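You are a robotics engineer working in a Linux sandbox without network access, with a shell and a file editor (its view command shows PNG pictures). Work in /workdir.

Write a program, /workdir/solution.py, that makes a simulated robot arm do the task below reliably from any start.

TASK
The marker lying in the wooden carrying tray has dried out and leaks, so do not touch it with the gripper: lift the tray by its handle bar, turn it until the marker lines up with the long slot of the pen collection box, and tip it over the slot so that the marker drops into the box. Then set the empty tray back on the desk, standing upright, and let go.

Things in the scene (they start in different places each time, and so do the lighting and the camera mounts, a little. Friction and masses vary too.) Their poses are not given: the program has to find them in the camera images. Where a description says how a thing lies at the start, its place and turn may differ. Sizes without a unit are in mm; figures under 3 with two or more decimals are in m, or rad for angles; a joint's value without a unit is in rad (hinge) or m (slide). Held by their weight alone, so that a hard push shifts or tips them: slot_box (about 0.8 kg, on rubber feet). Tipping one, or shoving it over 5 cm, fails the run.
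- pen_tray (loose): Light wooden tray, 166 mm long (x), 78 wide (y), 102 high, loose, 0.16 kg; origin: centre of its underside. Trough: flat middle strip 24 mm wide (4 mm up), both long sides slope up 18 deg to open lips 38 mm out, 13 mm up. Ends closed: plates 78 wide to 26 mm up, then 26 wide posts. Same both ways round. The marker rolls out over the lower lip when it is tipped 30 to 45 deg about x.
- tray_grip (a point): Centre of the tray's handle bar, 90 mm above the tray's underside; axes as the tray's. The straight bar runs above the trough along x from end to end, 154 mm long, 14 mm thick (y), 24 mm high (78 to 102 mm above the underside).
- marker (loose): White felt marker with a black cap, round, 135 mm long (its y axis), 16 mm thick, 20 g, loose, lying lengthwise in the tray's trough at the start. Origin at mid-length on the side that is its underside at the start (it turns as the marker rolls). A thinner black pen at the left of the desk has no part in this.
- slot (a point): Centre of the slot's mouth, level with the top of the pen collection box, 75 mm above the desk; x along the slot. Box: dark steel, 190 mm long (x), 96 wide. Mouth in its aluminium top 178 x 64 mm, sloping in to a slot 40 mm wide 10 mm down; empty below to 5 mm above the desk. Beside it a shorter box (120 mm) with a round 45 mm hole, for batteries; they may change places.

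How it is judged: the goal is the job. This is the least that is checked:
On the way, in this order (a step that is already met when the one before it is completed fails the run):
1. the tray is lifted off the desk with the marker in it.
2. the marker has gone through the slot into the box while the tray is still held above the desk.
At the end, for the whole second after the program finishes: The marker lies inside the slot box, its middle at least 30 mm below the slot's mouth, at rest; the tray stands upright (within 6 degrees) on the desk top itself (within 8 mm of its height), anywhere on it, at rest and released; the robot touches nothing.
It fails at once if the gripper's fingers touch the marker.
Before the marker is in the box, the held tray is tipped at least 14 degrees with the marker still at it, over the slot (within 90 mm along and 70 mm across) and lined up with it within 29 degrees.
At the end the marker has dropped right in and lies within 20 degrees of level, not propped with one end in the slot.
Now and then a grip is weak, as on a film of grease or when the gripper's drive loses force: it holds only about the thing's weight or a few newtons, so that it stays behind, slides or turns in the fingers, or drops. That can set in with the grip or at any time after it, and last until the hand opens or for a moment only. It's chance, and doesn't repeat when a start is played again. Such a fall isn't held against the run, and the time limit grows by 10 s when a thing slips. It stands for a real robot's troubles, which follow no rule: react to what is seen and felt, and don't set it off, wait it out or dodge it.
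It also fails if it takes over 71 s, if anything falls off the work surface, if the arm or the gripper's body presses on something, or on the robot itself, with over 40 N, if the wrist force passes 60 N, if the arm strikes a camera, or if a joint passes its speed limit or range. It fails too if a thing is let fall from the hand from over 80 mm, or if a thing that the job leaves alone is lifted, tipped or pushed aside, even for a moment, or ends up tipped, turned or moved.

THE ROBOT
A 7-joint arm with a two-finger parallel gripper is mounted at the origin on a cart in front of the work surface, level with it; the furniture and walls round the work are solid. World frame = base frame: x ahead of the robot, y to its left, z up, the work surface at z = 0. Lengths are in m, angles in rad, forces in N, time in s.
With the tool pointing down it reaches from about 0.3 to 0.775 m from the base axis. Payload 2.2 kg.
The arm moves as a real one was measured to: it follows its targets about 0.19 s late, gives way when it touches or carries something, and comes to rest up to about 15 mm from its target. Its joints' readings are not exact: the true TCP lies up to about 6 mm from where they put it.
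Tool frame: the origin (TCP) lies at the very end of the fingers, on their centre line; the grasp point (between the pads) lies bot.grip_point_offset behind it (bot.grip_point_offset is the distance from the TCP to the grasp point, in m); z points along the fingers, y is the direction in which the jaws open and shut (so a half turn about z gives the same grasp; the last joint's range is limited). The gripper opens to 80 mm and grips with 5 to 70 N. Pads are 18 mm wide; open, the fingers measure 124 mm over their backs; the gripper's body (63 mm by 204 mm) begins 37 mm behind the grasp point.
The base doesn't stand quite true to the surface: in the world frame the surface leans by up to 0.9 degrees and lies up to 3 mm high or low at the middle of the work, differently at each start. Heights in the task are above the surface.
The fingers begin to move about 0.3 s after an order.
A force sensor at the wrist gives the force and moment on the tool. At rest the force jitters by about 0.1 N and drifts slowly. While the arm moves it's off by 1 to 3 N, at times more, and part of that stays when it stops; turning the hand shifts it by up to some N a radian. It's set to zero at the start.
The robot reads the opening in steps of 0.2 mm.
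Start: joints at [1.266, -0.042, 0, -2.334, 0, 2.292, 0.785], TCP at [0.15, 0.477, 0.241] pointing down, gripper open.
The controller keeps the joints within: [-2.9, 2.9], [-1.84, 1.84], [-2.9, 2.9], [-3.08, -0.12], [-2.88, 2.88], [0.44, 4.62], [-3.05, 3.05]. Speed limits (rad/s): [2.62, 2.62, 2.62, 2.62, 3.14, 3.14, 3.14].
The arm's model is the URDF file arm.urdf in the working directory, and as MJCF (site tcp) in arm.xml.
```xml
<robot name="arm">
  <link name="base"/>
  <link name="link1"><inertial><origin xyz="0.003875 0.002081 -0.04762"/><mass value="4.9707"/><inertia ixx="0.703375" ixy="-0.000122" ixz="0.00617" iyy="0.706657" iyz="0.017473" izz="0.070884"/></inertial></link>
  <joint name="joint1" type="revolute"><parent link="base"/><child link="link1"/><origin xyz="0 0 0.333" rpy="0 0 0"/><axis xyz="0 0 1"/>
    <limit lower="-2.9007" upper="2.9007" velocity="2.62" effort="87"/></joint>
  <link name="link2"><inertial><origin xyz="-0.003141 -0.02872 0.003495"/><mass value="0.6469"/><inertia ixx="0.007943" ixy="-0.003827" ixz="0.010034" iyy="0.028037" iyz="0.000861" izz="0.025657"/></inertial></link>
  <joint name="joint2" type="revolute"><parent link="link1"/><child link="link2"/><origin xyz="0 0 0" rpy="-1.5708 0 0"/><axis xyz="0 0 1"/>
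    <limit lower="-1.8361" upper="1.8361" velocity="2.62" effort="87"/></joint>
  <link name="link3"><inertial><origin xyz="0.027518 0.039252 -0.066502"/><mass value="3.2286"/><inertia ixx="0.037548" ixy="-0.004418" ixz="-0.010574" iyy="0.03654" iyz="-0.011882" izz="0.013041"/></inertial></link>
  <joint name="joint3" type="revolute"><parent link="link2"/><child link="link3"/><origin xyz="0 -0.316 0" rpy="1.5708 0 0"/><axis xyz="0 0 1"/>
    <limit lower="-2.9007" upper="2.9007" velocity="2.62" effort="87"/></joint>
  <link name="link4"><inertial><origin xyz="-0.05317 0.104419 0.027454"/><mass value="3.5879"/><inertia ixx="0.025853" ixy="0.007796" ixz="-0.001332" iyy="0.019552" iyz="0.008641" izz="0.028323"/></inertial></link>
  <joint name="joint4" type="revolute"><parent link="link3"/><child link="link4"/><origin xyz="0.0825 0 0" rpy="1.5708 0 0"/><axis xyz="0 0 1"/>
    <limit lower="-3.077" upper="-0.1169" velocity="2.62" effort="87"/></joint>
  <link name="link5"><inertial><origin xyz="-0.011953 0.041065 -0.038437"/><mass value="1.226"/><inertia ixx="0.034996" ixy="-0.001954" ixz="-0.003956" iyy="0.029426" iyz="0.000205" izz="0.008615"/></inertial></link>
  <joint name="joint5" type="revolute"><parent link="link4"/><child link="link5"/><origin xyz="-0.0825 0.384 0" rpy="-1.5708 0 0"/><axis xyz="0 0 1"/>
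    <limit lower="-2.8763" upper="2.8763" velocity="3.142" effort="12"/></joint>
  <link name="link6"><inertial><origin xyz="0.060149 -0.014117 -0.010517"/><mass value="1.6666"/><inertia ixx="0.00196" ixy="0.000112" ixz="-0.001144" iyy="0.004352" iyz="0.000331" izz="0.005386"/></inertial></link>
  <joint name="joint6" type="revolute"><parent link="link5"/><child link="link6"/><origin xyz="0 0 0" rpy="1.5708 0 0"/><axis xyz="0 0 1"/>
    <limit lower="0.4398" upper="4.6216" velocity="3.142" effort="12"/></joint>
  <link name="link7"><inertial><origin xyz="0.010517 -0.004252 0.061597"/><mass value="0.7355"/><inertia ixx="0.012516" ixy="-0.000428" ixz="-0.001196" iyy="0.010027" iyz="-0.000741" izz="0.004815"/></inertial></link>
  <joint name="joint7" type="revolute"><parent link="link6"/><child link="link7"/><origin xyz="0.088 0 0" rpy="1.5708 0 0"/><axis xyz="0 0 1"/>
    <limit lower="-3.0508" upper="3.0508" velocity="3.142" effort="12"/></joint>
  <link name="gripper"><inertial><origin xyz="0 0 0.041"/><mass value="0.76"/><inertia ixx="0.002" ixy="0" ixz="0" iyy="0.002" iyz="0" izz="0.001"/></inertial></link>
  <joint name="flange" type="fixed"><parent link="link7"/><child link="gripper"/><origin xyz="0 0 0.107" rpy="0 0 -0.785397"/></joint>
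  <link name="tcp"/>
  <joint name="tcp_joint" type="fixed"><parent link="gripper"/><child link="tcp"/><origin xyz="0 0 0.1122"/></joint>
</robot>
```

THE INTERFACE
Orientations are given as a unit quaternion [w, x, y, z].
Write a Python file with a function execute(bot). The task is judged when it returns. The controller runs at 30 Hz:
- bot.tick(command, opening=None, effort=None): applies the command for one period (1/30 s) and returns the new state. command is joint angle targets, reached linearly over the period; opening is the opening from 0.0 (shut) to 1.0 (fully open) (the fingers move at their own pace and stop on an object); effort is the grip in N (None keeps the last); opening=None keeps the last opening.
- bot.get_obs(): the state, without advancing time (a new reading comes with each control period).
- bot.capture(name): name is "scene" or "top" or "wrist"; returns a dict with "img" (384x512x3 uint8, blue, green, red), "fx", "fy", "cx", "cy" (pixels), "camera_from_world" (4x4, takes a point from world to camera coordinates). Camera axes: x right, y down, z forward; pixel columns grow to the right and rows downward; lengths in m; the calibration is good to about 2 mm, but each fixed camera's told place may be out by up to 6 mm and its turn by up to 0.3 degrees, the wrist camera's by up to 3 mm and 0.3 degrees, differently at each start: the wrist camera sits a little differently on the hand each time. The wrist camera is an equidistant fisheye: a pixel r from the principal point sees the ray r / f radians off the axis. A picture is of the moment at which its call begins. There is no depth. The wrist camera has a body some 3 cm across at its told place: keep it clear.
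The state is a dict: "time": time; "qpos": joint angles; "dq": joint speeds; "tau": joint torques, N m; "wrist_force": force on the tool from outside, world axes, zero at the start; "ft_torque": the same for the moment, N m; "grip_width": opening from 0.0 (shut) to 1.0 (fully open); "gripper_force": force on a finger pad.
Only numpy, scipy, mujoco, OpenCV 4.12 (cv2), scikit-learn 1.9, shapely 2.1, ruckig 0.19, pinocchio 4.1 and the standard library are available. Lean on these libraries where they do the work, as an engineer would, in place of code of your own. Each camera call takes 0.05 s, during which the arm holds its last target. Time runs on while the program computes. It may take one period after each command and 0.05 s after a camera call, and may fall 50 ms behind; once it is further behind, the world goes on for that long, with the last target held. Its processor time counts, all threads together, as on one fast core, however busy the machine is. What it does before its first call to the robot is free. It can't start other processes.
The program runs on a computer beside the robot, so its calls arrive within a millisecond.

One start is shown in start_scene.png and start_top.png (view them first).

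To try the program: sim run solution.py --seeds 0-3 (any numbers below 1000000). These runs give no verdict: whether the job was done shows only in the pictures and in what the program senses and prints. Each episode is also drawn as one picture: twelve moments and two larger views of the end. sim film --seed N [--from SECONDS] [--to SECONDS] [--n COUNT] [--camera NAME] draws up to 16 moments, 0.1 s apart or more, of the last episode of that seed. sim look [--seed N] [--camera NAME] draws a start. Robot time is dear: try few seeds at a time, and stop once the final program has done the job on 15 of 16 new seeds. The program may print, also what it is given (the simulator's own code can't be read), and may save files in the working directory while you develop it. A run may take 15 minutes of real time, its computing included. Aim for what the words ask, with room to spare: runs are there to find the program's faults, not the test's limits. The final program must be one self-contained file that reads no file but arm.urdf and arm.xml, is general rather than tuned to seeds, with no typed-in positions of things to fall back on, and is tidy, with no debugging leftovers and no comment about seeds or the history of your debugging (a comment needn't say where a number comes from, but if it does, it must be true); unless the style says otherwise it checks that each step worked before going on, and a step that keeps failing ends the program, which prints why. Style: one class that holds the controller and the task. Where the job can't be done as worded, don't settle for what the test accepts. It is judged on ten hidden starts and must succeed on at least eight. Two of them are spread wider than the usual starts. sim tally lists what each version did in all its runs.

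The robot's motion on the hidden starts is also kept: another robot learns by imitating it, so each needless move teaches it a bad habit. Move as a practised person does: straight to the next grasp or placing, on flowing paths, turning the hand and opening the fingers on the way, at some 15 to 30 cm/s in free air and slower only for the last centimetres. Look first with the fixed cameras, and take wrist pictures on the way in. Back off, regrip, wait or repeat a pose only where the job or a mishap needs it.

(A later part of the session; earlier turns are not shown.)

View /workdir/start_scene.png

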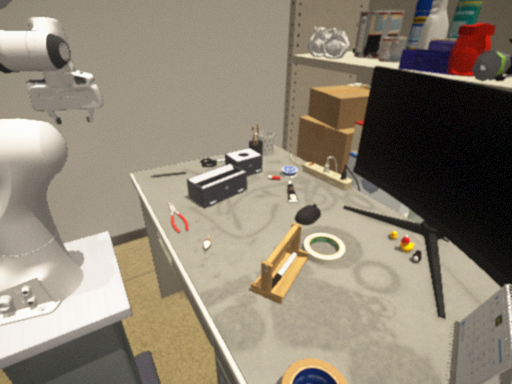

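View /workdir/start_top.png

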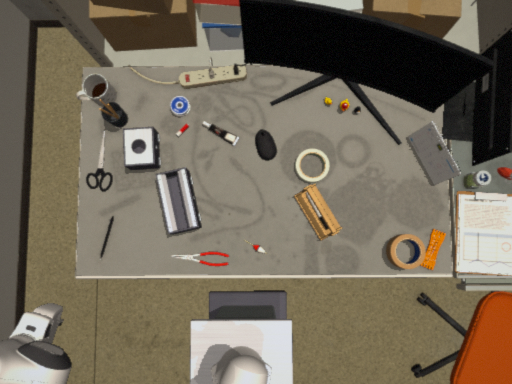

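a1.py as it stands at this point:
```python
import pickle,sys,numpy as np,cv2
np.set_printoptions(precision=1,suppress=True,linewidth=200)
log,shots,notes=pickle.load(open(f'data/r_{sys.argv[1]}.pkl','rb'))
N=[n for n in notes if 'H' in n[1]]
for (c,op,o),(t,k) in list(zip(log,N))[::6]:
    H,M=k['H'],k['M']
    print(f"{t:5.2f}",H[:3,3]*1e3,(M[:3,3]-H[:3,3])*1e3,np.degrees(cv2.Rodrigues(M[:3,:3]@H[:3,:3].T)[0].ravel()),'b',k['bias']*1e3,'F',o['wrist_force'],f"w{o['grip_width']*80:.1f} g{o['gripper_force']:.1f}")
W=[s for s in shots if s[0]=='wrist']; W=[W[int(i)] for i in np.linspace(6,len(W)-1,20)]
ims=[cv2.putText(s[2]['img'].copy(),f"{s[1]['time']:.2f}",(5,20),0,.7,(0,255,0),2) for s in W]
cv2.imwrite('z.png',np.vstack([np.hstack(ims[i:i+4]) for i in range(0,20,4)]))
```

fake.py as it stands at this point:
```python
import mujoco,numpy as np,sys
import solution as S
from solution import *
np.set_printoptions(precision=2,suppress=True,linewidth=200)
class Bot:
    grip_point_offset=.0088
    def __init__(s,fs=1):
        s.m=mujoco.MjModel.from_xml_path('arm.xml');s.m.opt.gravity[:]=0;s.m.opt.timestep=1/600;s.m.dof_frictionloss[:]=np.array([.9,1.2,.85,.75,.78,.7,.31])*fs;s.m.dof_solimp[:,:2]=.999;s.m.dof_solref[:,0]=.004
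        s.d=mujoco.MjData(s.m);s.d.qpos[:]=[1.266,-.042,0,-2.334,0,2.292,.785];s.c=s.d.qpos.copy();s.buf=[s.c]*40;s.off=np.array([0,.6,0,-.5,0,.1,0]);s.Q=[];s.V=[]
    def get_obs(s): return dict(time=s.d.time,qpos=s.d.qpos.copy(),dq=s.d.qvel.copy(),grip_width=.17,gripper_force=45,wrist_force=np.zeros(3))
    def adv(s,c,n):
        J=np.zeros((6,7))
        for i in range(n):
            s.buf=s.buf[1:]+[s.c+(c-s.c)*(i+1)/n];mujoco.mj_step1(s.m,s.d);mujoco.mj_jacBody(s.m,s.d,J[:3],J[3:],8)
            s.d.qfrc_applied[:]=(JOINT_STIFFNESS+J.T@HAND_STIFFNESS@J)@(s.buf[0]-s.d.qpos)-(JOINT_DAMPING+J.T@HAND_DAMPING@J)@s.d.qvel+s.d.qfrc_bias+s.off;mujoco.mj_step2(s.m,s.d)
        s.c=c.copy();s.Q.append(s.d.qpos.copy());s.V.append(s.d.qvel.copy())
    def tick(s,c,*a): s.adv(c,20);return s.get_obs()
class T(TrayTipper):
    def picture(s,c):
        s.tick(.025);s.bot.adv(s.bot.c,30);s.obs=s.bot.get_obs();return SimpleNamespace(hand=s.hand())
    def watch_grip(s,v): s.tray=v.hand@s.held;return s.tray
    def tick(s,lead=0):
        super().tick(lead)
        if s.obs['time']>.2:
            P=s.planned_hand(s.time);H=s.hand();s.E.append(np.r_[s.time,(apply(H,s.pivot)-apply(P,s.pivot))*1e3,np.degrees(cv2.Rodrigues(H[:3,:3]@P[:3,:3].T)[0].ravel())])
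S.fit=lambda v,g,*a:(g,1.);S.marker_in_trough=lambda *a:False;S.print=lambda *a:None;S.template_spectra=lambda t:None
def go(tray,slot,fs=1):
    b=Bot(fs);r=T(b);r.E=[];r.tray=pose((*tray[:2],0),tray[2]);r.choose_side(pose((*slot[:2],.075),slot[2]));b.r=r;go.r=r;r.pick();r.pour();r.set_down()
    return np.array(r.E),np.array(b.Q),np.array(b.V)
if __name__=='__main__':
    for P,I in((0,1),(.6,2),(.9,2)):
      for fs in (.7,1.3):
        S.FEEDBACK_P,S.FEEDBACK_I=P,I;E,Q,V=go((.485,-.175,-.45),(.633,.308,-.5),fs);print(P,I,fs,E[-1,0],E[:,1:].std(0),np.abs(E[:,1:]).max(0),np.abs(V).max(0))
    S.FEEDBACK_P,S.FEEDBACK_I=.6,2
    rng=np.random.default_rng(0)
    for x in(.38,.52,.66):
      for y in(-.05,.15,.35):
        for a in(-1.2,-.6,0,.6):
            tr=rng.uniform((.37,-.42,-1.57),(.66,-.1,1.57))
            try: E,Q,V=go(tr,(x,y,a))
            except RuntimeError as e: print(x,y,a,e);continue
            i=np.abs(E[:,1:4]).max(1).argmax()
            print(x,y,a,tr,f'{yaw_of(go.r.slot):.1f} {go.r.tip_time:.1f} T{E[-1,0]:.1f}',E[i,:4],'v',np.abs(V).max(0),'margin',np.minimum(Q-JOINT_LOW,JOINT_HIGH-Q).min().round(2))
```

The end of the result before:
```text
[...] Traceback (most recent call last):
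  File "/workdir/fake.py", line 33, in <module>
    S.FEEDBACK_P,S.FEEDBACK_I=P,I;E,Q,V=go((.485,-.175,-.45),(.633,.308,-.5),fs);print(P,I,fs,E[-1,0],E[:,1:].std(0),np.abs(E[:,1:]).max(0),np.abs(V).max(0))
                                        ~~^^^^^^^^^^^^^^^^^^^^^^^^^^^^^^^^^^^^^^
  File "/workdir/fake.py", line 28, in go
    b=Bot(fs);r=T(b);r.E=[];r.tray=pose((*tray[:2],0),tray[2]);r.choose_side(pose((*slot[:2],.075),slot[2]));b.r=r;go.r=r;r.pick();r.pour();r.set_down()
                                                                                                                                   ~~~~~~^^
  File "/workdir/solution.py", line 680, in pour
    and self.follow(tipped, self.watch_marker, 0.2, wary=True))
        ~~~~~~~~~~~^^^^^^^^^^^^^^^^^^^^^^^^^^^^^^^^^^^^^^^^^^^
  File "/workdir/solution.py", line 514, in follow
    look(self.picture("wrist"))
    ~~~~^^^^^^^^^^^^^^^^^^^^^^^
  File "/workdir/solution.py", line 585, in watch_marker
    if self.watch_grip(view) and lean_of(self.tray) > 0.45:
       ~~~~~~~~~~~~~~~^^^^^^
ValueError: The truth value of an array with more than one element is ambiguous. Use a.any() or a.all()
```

```bash
cd /workdir; sed -i 's/s.tray=v.hand@s.held;return s.tray/s.tray=v.hand@s.held;return True/' fake.py; python3 a1.py 9d78ce | cut -c1-75,125-; cat > ends.py <<'E'
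import sys,cv2,numpy as np
I=[cv2.imread(f)[675:,:] for f in sys.argv[1:]]
if len(I)%2:I.append(I[0]*0)
cv2.imwrite('z2.png',cv2.resize(np.vstack([np.hstack(I[i:i+2]) for i in range(0,len(I),2)]),None,fx=.8,fy=.8,interpolation=cv2.INTER_AREA))
E
python3 ends.py pics/film_18_*
```

View /workdir/z2.png

View /workdir/z.png

```text
 0.08 [149.7 475.6 240. ] [ 0. -0. -0.] [-0. -0. -0.] b [ 0.  0. -0.  0.  0
 0.28 [150.3 474.3 240. ] [-0.6 -0.9 -1.7] [-0.2  0.1  0. ] b [-0.  -0.1 -0g0.0
 0.48 [158.5 457.8 240. ] [ 0.2 -1.8 -3. ] [-0.3  0.1 -0.2] b [-0.  -1.2  0g0.0
 0.68 [178.2 418.3 240. ] [ 1.  -0.9 -0.3] [-0.   0.  -0.1] b [ 0.9 -1.8  0g0.0
 0.88 [202.6 369.7 240. ] [ 0.2 -1.1  0.3] [-0.1  0.1 -0.1] b [ 1.8 -1.3  0g0.0
 1.08 [227.2 320.8 240. ] [-0.1 -0.4 -0.5] [ 0. -0. -0.] b [ 2.2 -0.6  0.  0
 1.28 [252.  271.9 240. ] [ 0.2  0.2 -0.7] [ 0.1 -0.1 -0. ] b [ 2.3 -0.6  0g0.0
 1.48 [276.4 222.7 240. ] [-0.1  0.2 -0.2] [ 0.1 -0.1  0. ] b [ 2.2 -0.8  0g0.0
 1.68 [299.  172.7 240. ] [-0.   0.5 -0.1] [ 0.1 -0.1  0. ] b [ 1.8 -0.4  00
 1.88 [320. 122. 240.] [ 0.3  0.6 -0.4] [ 0.1 -0.2  0. ] b [ 1.3 -0.2  0.  0
 2.08 [340.5  71.  240. ] [ 0.1  0.6 -1.6] [-0.1  0.3  0. ] b [ 0.7 -1.1  0g0.0
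 2.28 [359.1  19.1 240. ] [ 1.2  0.7 -1. ] [-0.   0.4  0. ] b [-0.  -4.9  0g0.0
 2.48 [376.1 -33.5 240. ] [ 0.7  0.4 -0.5] [0.  0.2 0. ] b [-0.6 -8.2  0.1 0
 2.68 [393.1 -86.3 239.5] [0.2 0.6 0.2] [0.  0.1 0. ] b [-1.2 -9.3  0.1  2.
 2.93 [ 414.4 -152.5  226.7] [ 0.9 -0.1  0.6] [-0.  -0.1  0. ] b [-1.8 -9.3.1 g0.0
 3.18 [ 432.4 -212.8  192.7] [0.7 0.4 1.1] [-0.  -0.1 -0. ] b [-2.3 -9.2  0g0.0
 3.38 [ 439.2 -236.5  163.2] [-0.4 -0.2  0.6] [-0.  -0.  -0.1] b [-2.4 -8.6.1 g0.0
 3.63 [ 440.7 -238.9  129.9] [ 0.  -0.9  0.3] [ 0.   0.  -0.2] b [-2.  -8.4.1 g0.0
 3.88 [ 440.9 -238.3   96.9] [-0.1 -1.5  0.4] [-0.  -0.  -0.2] b [-1.1 -8.7.1 g0.0
 4.08 [ 441.  -238.1   80.6] [-0.9 -1.1  0.3] [-0.  -0.  -0.3] b [ 0.  -8.5.1 g0.0
 4.28 [ 441.  -238.1   76.8] [-1.1 -0.5  0.5] [ 0.   0.  -0.2] b [ 1.  -7.7.8 g0.0
 4.48 [ 441.  -238.1   76.8] [-1.  -0.2  0.5] [ 0.   0.  -0.2] b [ 1.7 -6.6.5 g0.0
 4.73 [ 441.  -238.1   76.8] [-0.9 -0.1  0.6] [ 0.   0.  -0.2] b [ 2.1 -5.5.6 g45.0
 4.98 [ 441.  -238.1   81.6] [-0.2 -0.4 -0.8] [-0.  -0.1 -0.1] b [ 2.5 -4.8.6 g45.0
 5.23 [ 441.  -238.1  121.7] [ 1.1 -0.8 -1.4] [-0.1 -0.1 -0.1] b [ 2.7 -6.8.6 g45.0
 5.48 [ 441.4 -236.5  171.3] [-0.   0.4  0.1] [-0.  -0.1  0.2] b [ 2.8 -7.8.6 g45.0
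 5.73 [ 448.3 -208.2  184.2] [0.5 1.8 0.3] [-0.  -0.   0.6] b [ 2.  -7.   0g45.0
 5.98 [ 463.8 -144.9  184.2] [-0.4  0.7 -0.7] [0.1 0.3 0.2] b [ 1.2 -7.   0g45.0
 6.23 [480.7 -76.1 184.2] [-0.5  0.4 -0.3] [0.  0.3 0.2] b [ 1.  -8.   0.2 .0
 6.43 [494.2 -21.1 184.2] [ 0.2 -0.2 -0.3] [-0.  -0.   0.2] b [ 0.7 -8.2  0g45.0
 6.68 [511.1  47.5 184.2] [ 0.7 -0.7 -1.2] [ 0.  -0.1  0.1] b [ 1.  -9.3  0g45.0
 6.93 [528.1 116.2 184.2] [ 0.3 -0.3  0.1] [ 0.  -0.1  0.1] b [  1.3 -10.   w13.6 g45.0
 7.18 [545.1 184.7 184.2] [ 0.1 -0.4  0.3] [ 0.  -0.1  0.1] b [ 1.6 -9.7  0g45.0
 7.43 [565.4 255.1 183.3] [ 0.4 -0.4  0.6] [ 0.  -0.1  0. ] b [ 2.  -9.2  0g45.0
 7.68 [579.4 304.5 182.9] [-0.7  0.2  0.4] [ 0. -0. -0.] b [ 2.2 -8.6  0.2 .0
 7.93 [581.2 313.1 180. ] [-1.2 -0.1  0.4] [-0.2  0.1  0. ] b [ 1.6 -7.6  0g45.0
 8.13 [580.6 308.1 177.3] [-0.1 -0.  -0.5] [-0.2  0.1 -0. ] b [ 1.1 -7.3  0g45.0
 8.38 [580.7 297.1 178.4] [-0.1 -0.2 -0.5] [-0.2  0.1  0. ] b [ 1.  -8.2  0g45.0
 8.68 [580.5 283.3 180.6] [-0.3 -0.3  0.2] [-0.2  0.   0.1] b [ 0.8 -8.   0g45.0
 8.98 [580.1 269.7 181.3] [ 0.5 -0.1 -1. ] [-0.1 -0.2  0. ] b [ 0.7 -8.1  0g45.0
 9.23 [580.1 257.9 180. ] [ 0.3 -0.2 -0.8] [-0.2 -0.1  0.1] b [ 0.3 -9.1  0g45.0
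 9.53 [580.2 244.4 176.5] [0.3 0.2 1.5] [-0.1 -0.2  0.1] b [-0.  -8.3  0.6 .0
 9.78 [580.2 238.3 174.1] [ 0.5  0.1 -0.1] [-0.1 -0.2  0.1] b [-0.4 -7.9  0g45.0
10.08 [580.2 237.6 174.2] [ 0.7  0.1 -0. ] [-0.1 -0.2  0. ] b [-1.  -7.8  0g45.0
10.33 [580.1 243.1 185.4] [ 0.2 -0.5 -1.1] [-0.   0.   0.1] b [-0.8 -8.7  0g45.0
10.58 [577.3 247.5 192. ] [-0.2  0.1  0.3] [-0.   0.   0.1] b [-0.5 -9.3  0g45.0
10.78 [568.2 225.9 193. ] [-0.8  0.5  0. ] [ 0.2  0.1 -0. ] b [-0.7 -9.1  1g45.0
11.03 [550.9 178.9 190.1] [-0.6 -0.3  0.2] [ 0.2  0.2 -0.1] b [-0.6 -8.6  1g45.0
11.28 [532.5 123.8 185.4] [-0.2 -0.2  0.2] [ 0.1  0.1 -0.3] b [-0.2 -8.2  1g45.0
11.53 [514.7  57.8 184.3] [ 0.1 -0.5 -0.1] [ 0.   0.  -0.3] b [-0.1 -8.1  1g45.0
11.78 [497.3 -10.8 184.3] [ 0.1 -0.7  0.1] [-0.   0.  -0.2] b [ 0.2 -8.4  1g45.0
12.03 [480.  -79.5 184.3] [-0.4  0.1  0.2] [-0.   0.2 -0. ] b [-0.  -8.4  1g45.0
12.28 [ 462.6 -148.2  184.3] [-0.4  0.5  0.3] [0.  0.2 0. ] b [-0.5 -8.3  1g45.0
12.48 [ 449.6 -200.2  184.3] [ 0.5  0.6 -0.2] [-0.1 -0.  -0. ] b [-1.  -8. .6 g45.0
12.73 [ 440.8 -234.9  180. ] [ 0.  -0.1 -0.7] [-0.1 -0.   0. ] b [-1.5 -8.8.6 g45.0
12.98 [ 440.  -238.3  141.4] [ 0.4 -0.3  0.6] [-0.1 -0.  -0. ] b [-1.6 -8.9.6 g45.0
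13.23 [ 440.  -238.3   97.5] [ 0.3 -0.4  0. ] [-0.1 -0.  -0. ] b [-1.7 -8.9.6 g45.0
13.48 [ 440.  -238.3   81.9] [-0.7  0.1 -0.2] [-0.1  0.  -0. ] b [-1.8 -9. .6 g45.0
13.68 [ 440.  -238.3   77.1] [-1.1  0.3  0.5] [-0.1  0.1 -0. ] b [-1.8 -8.2.6 g45.0
13.88 [ 440.  -238.3   77. ] [-1.1  0.3  0.6] [-0.1  0.1 -0. ] b [-1.8 -6.7.8 g0.0
14.08 [ 440.  -238.3   77. ] [-1.   0.3  0.6] [-0.1  0.1 -0. ] b [ -1.8  -5.3] w32.6 g0.0
14.28 [ 440.  -238.3   84.7] [ 0.4 -0.5  0.3] [-0.2 -0.2 -0. ] b [ -1.8  -4.5] w48.9 g0.0
14.48 [ 440.  -238.3  114.9] [ 1.  -0.8  0. ] [-0.2 -0.1 -0. ] b [ -1.9  -4.7] w50.1 g0.0
14.68 [ 440.  -238.3  135.7] [ 0.2 -0.3  0.4] [-0.1 -0.  -0. ] b [ -2.   -5.5] w50.1 g0.0
```

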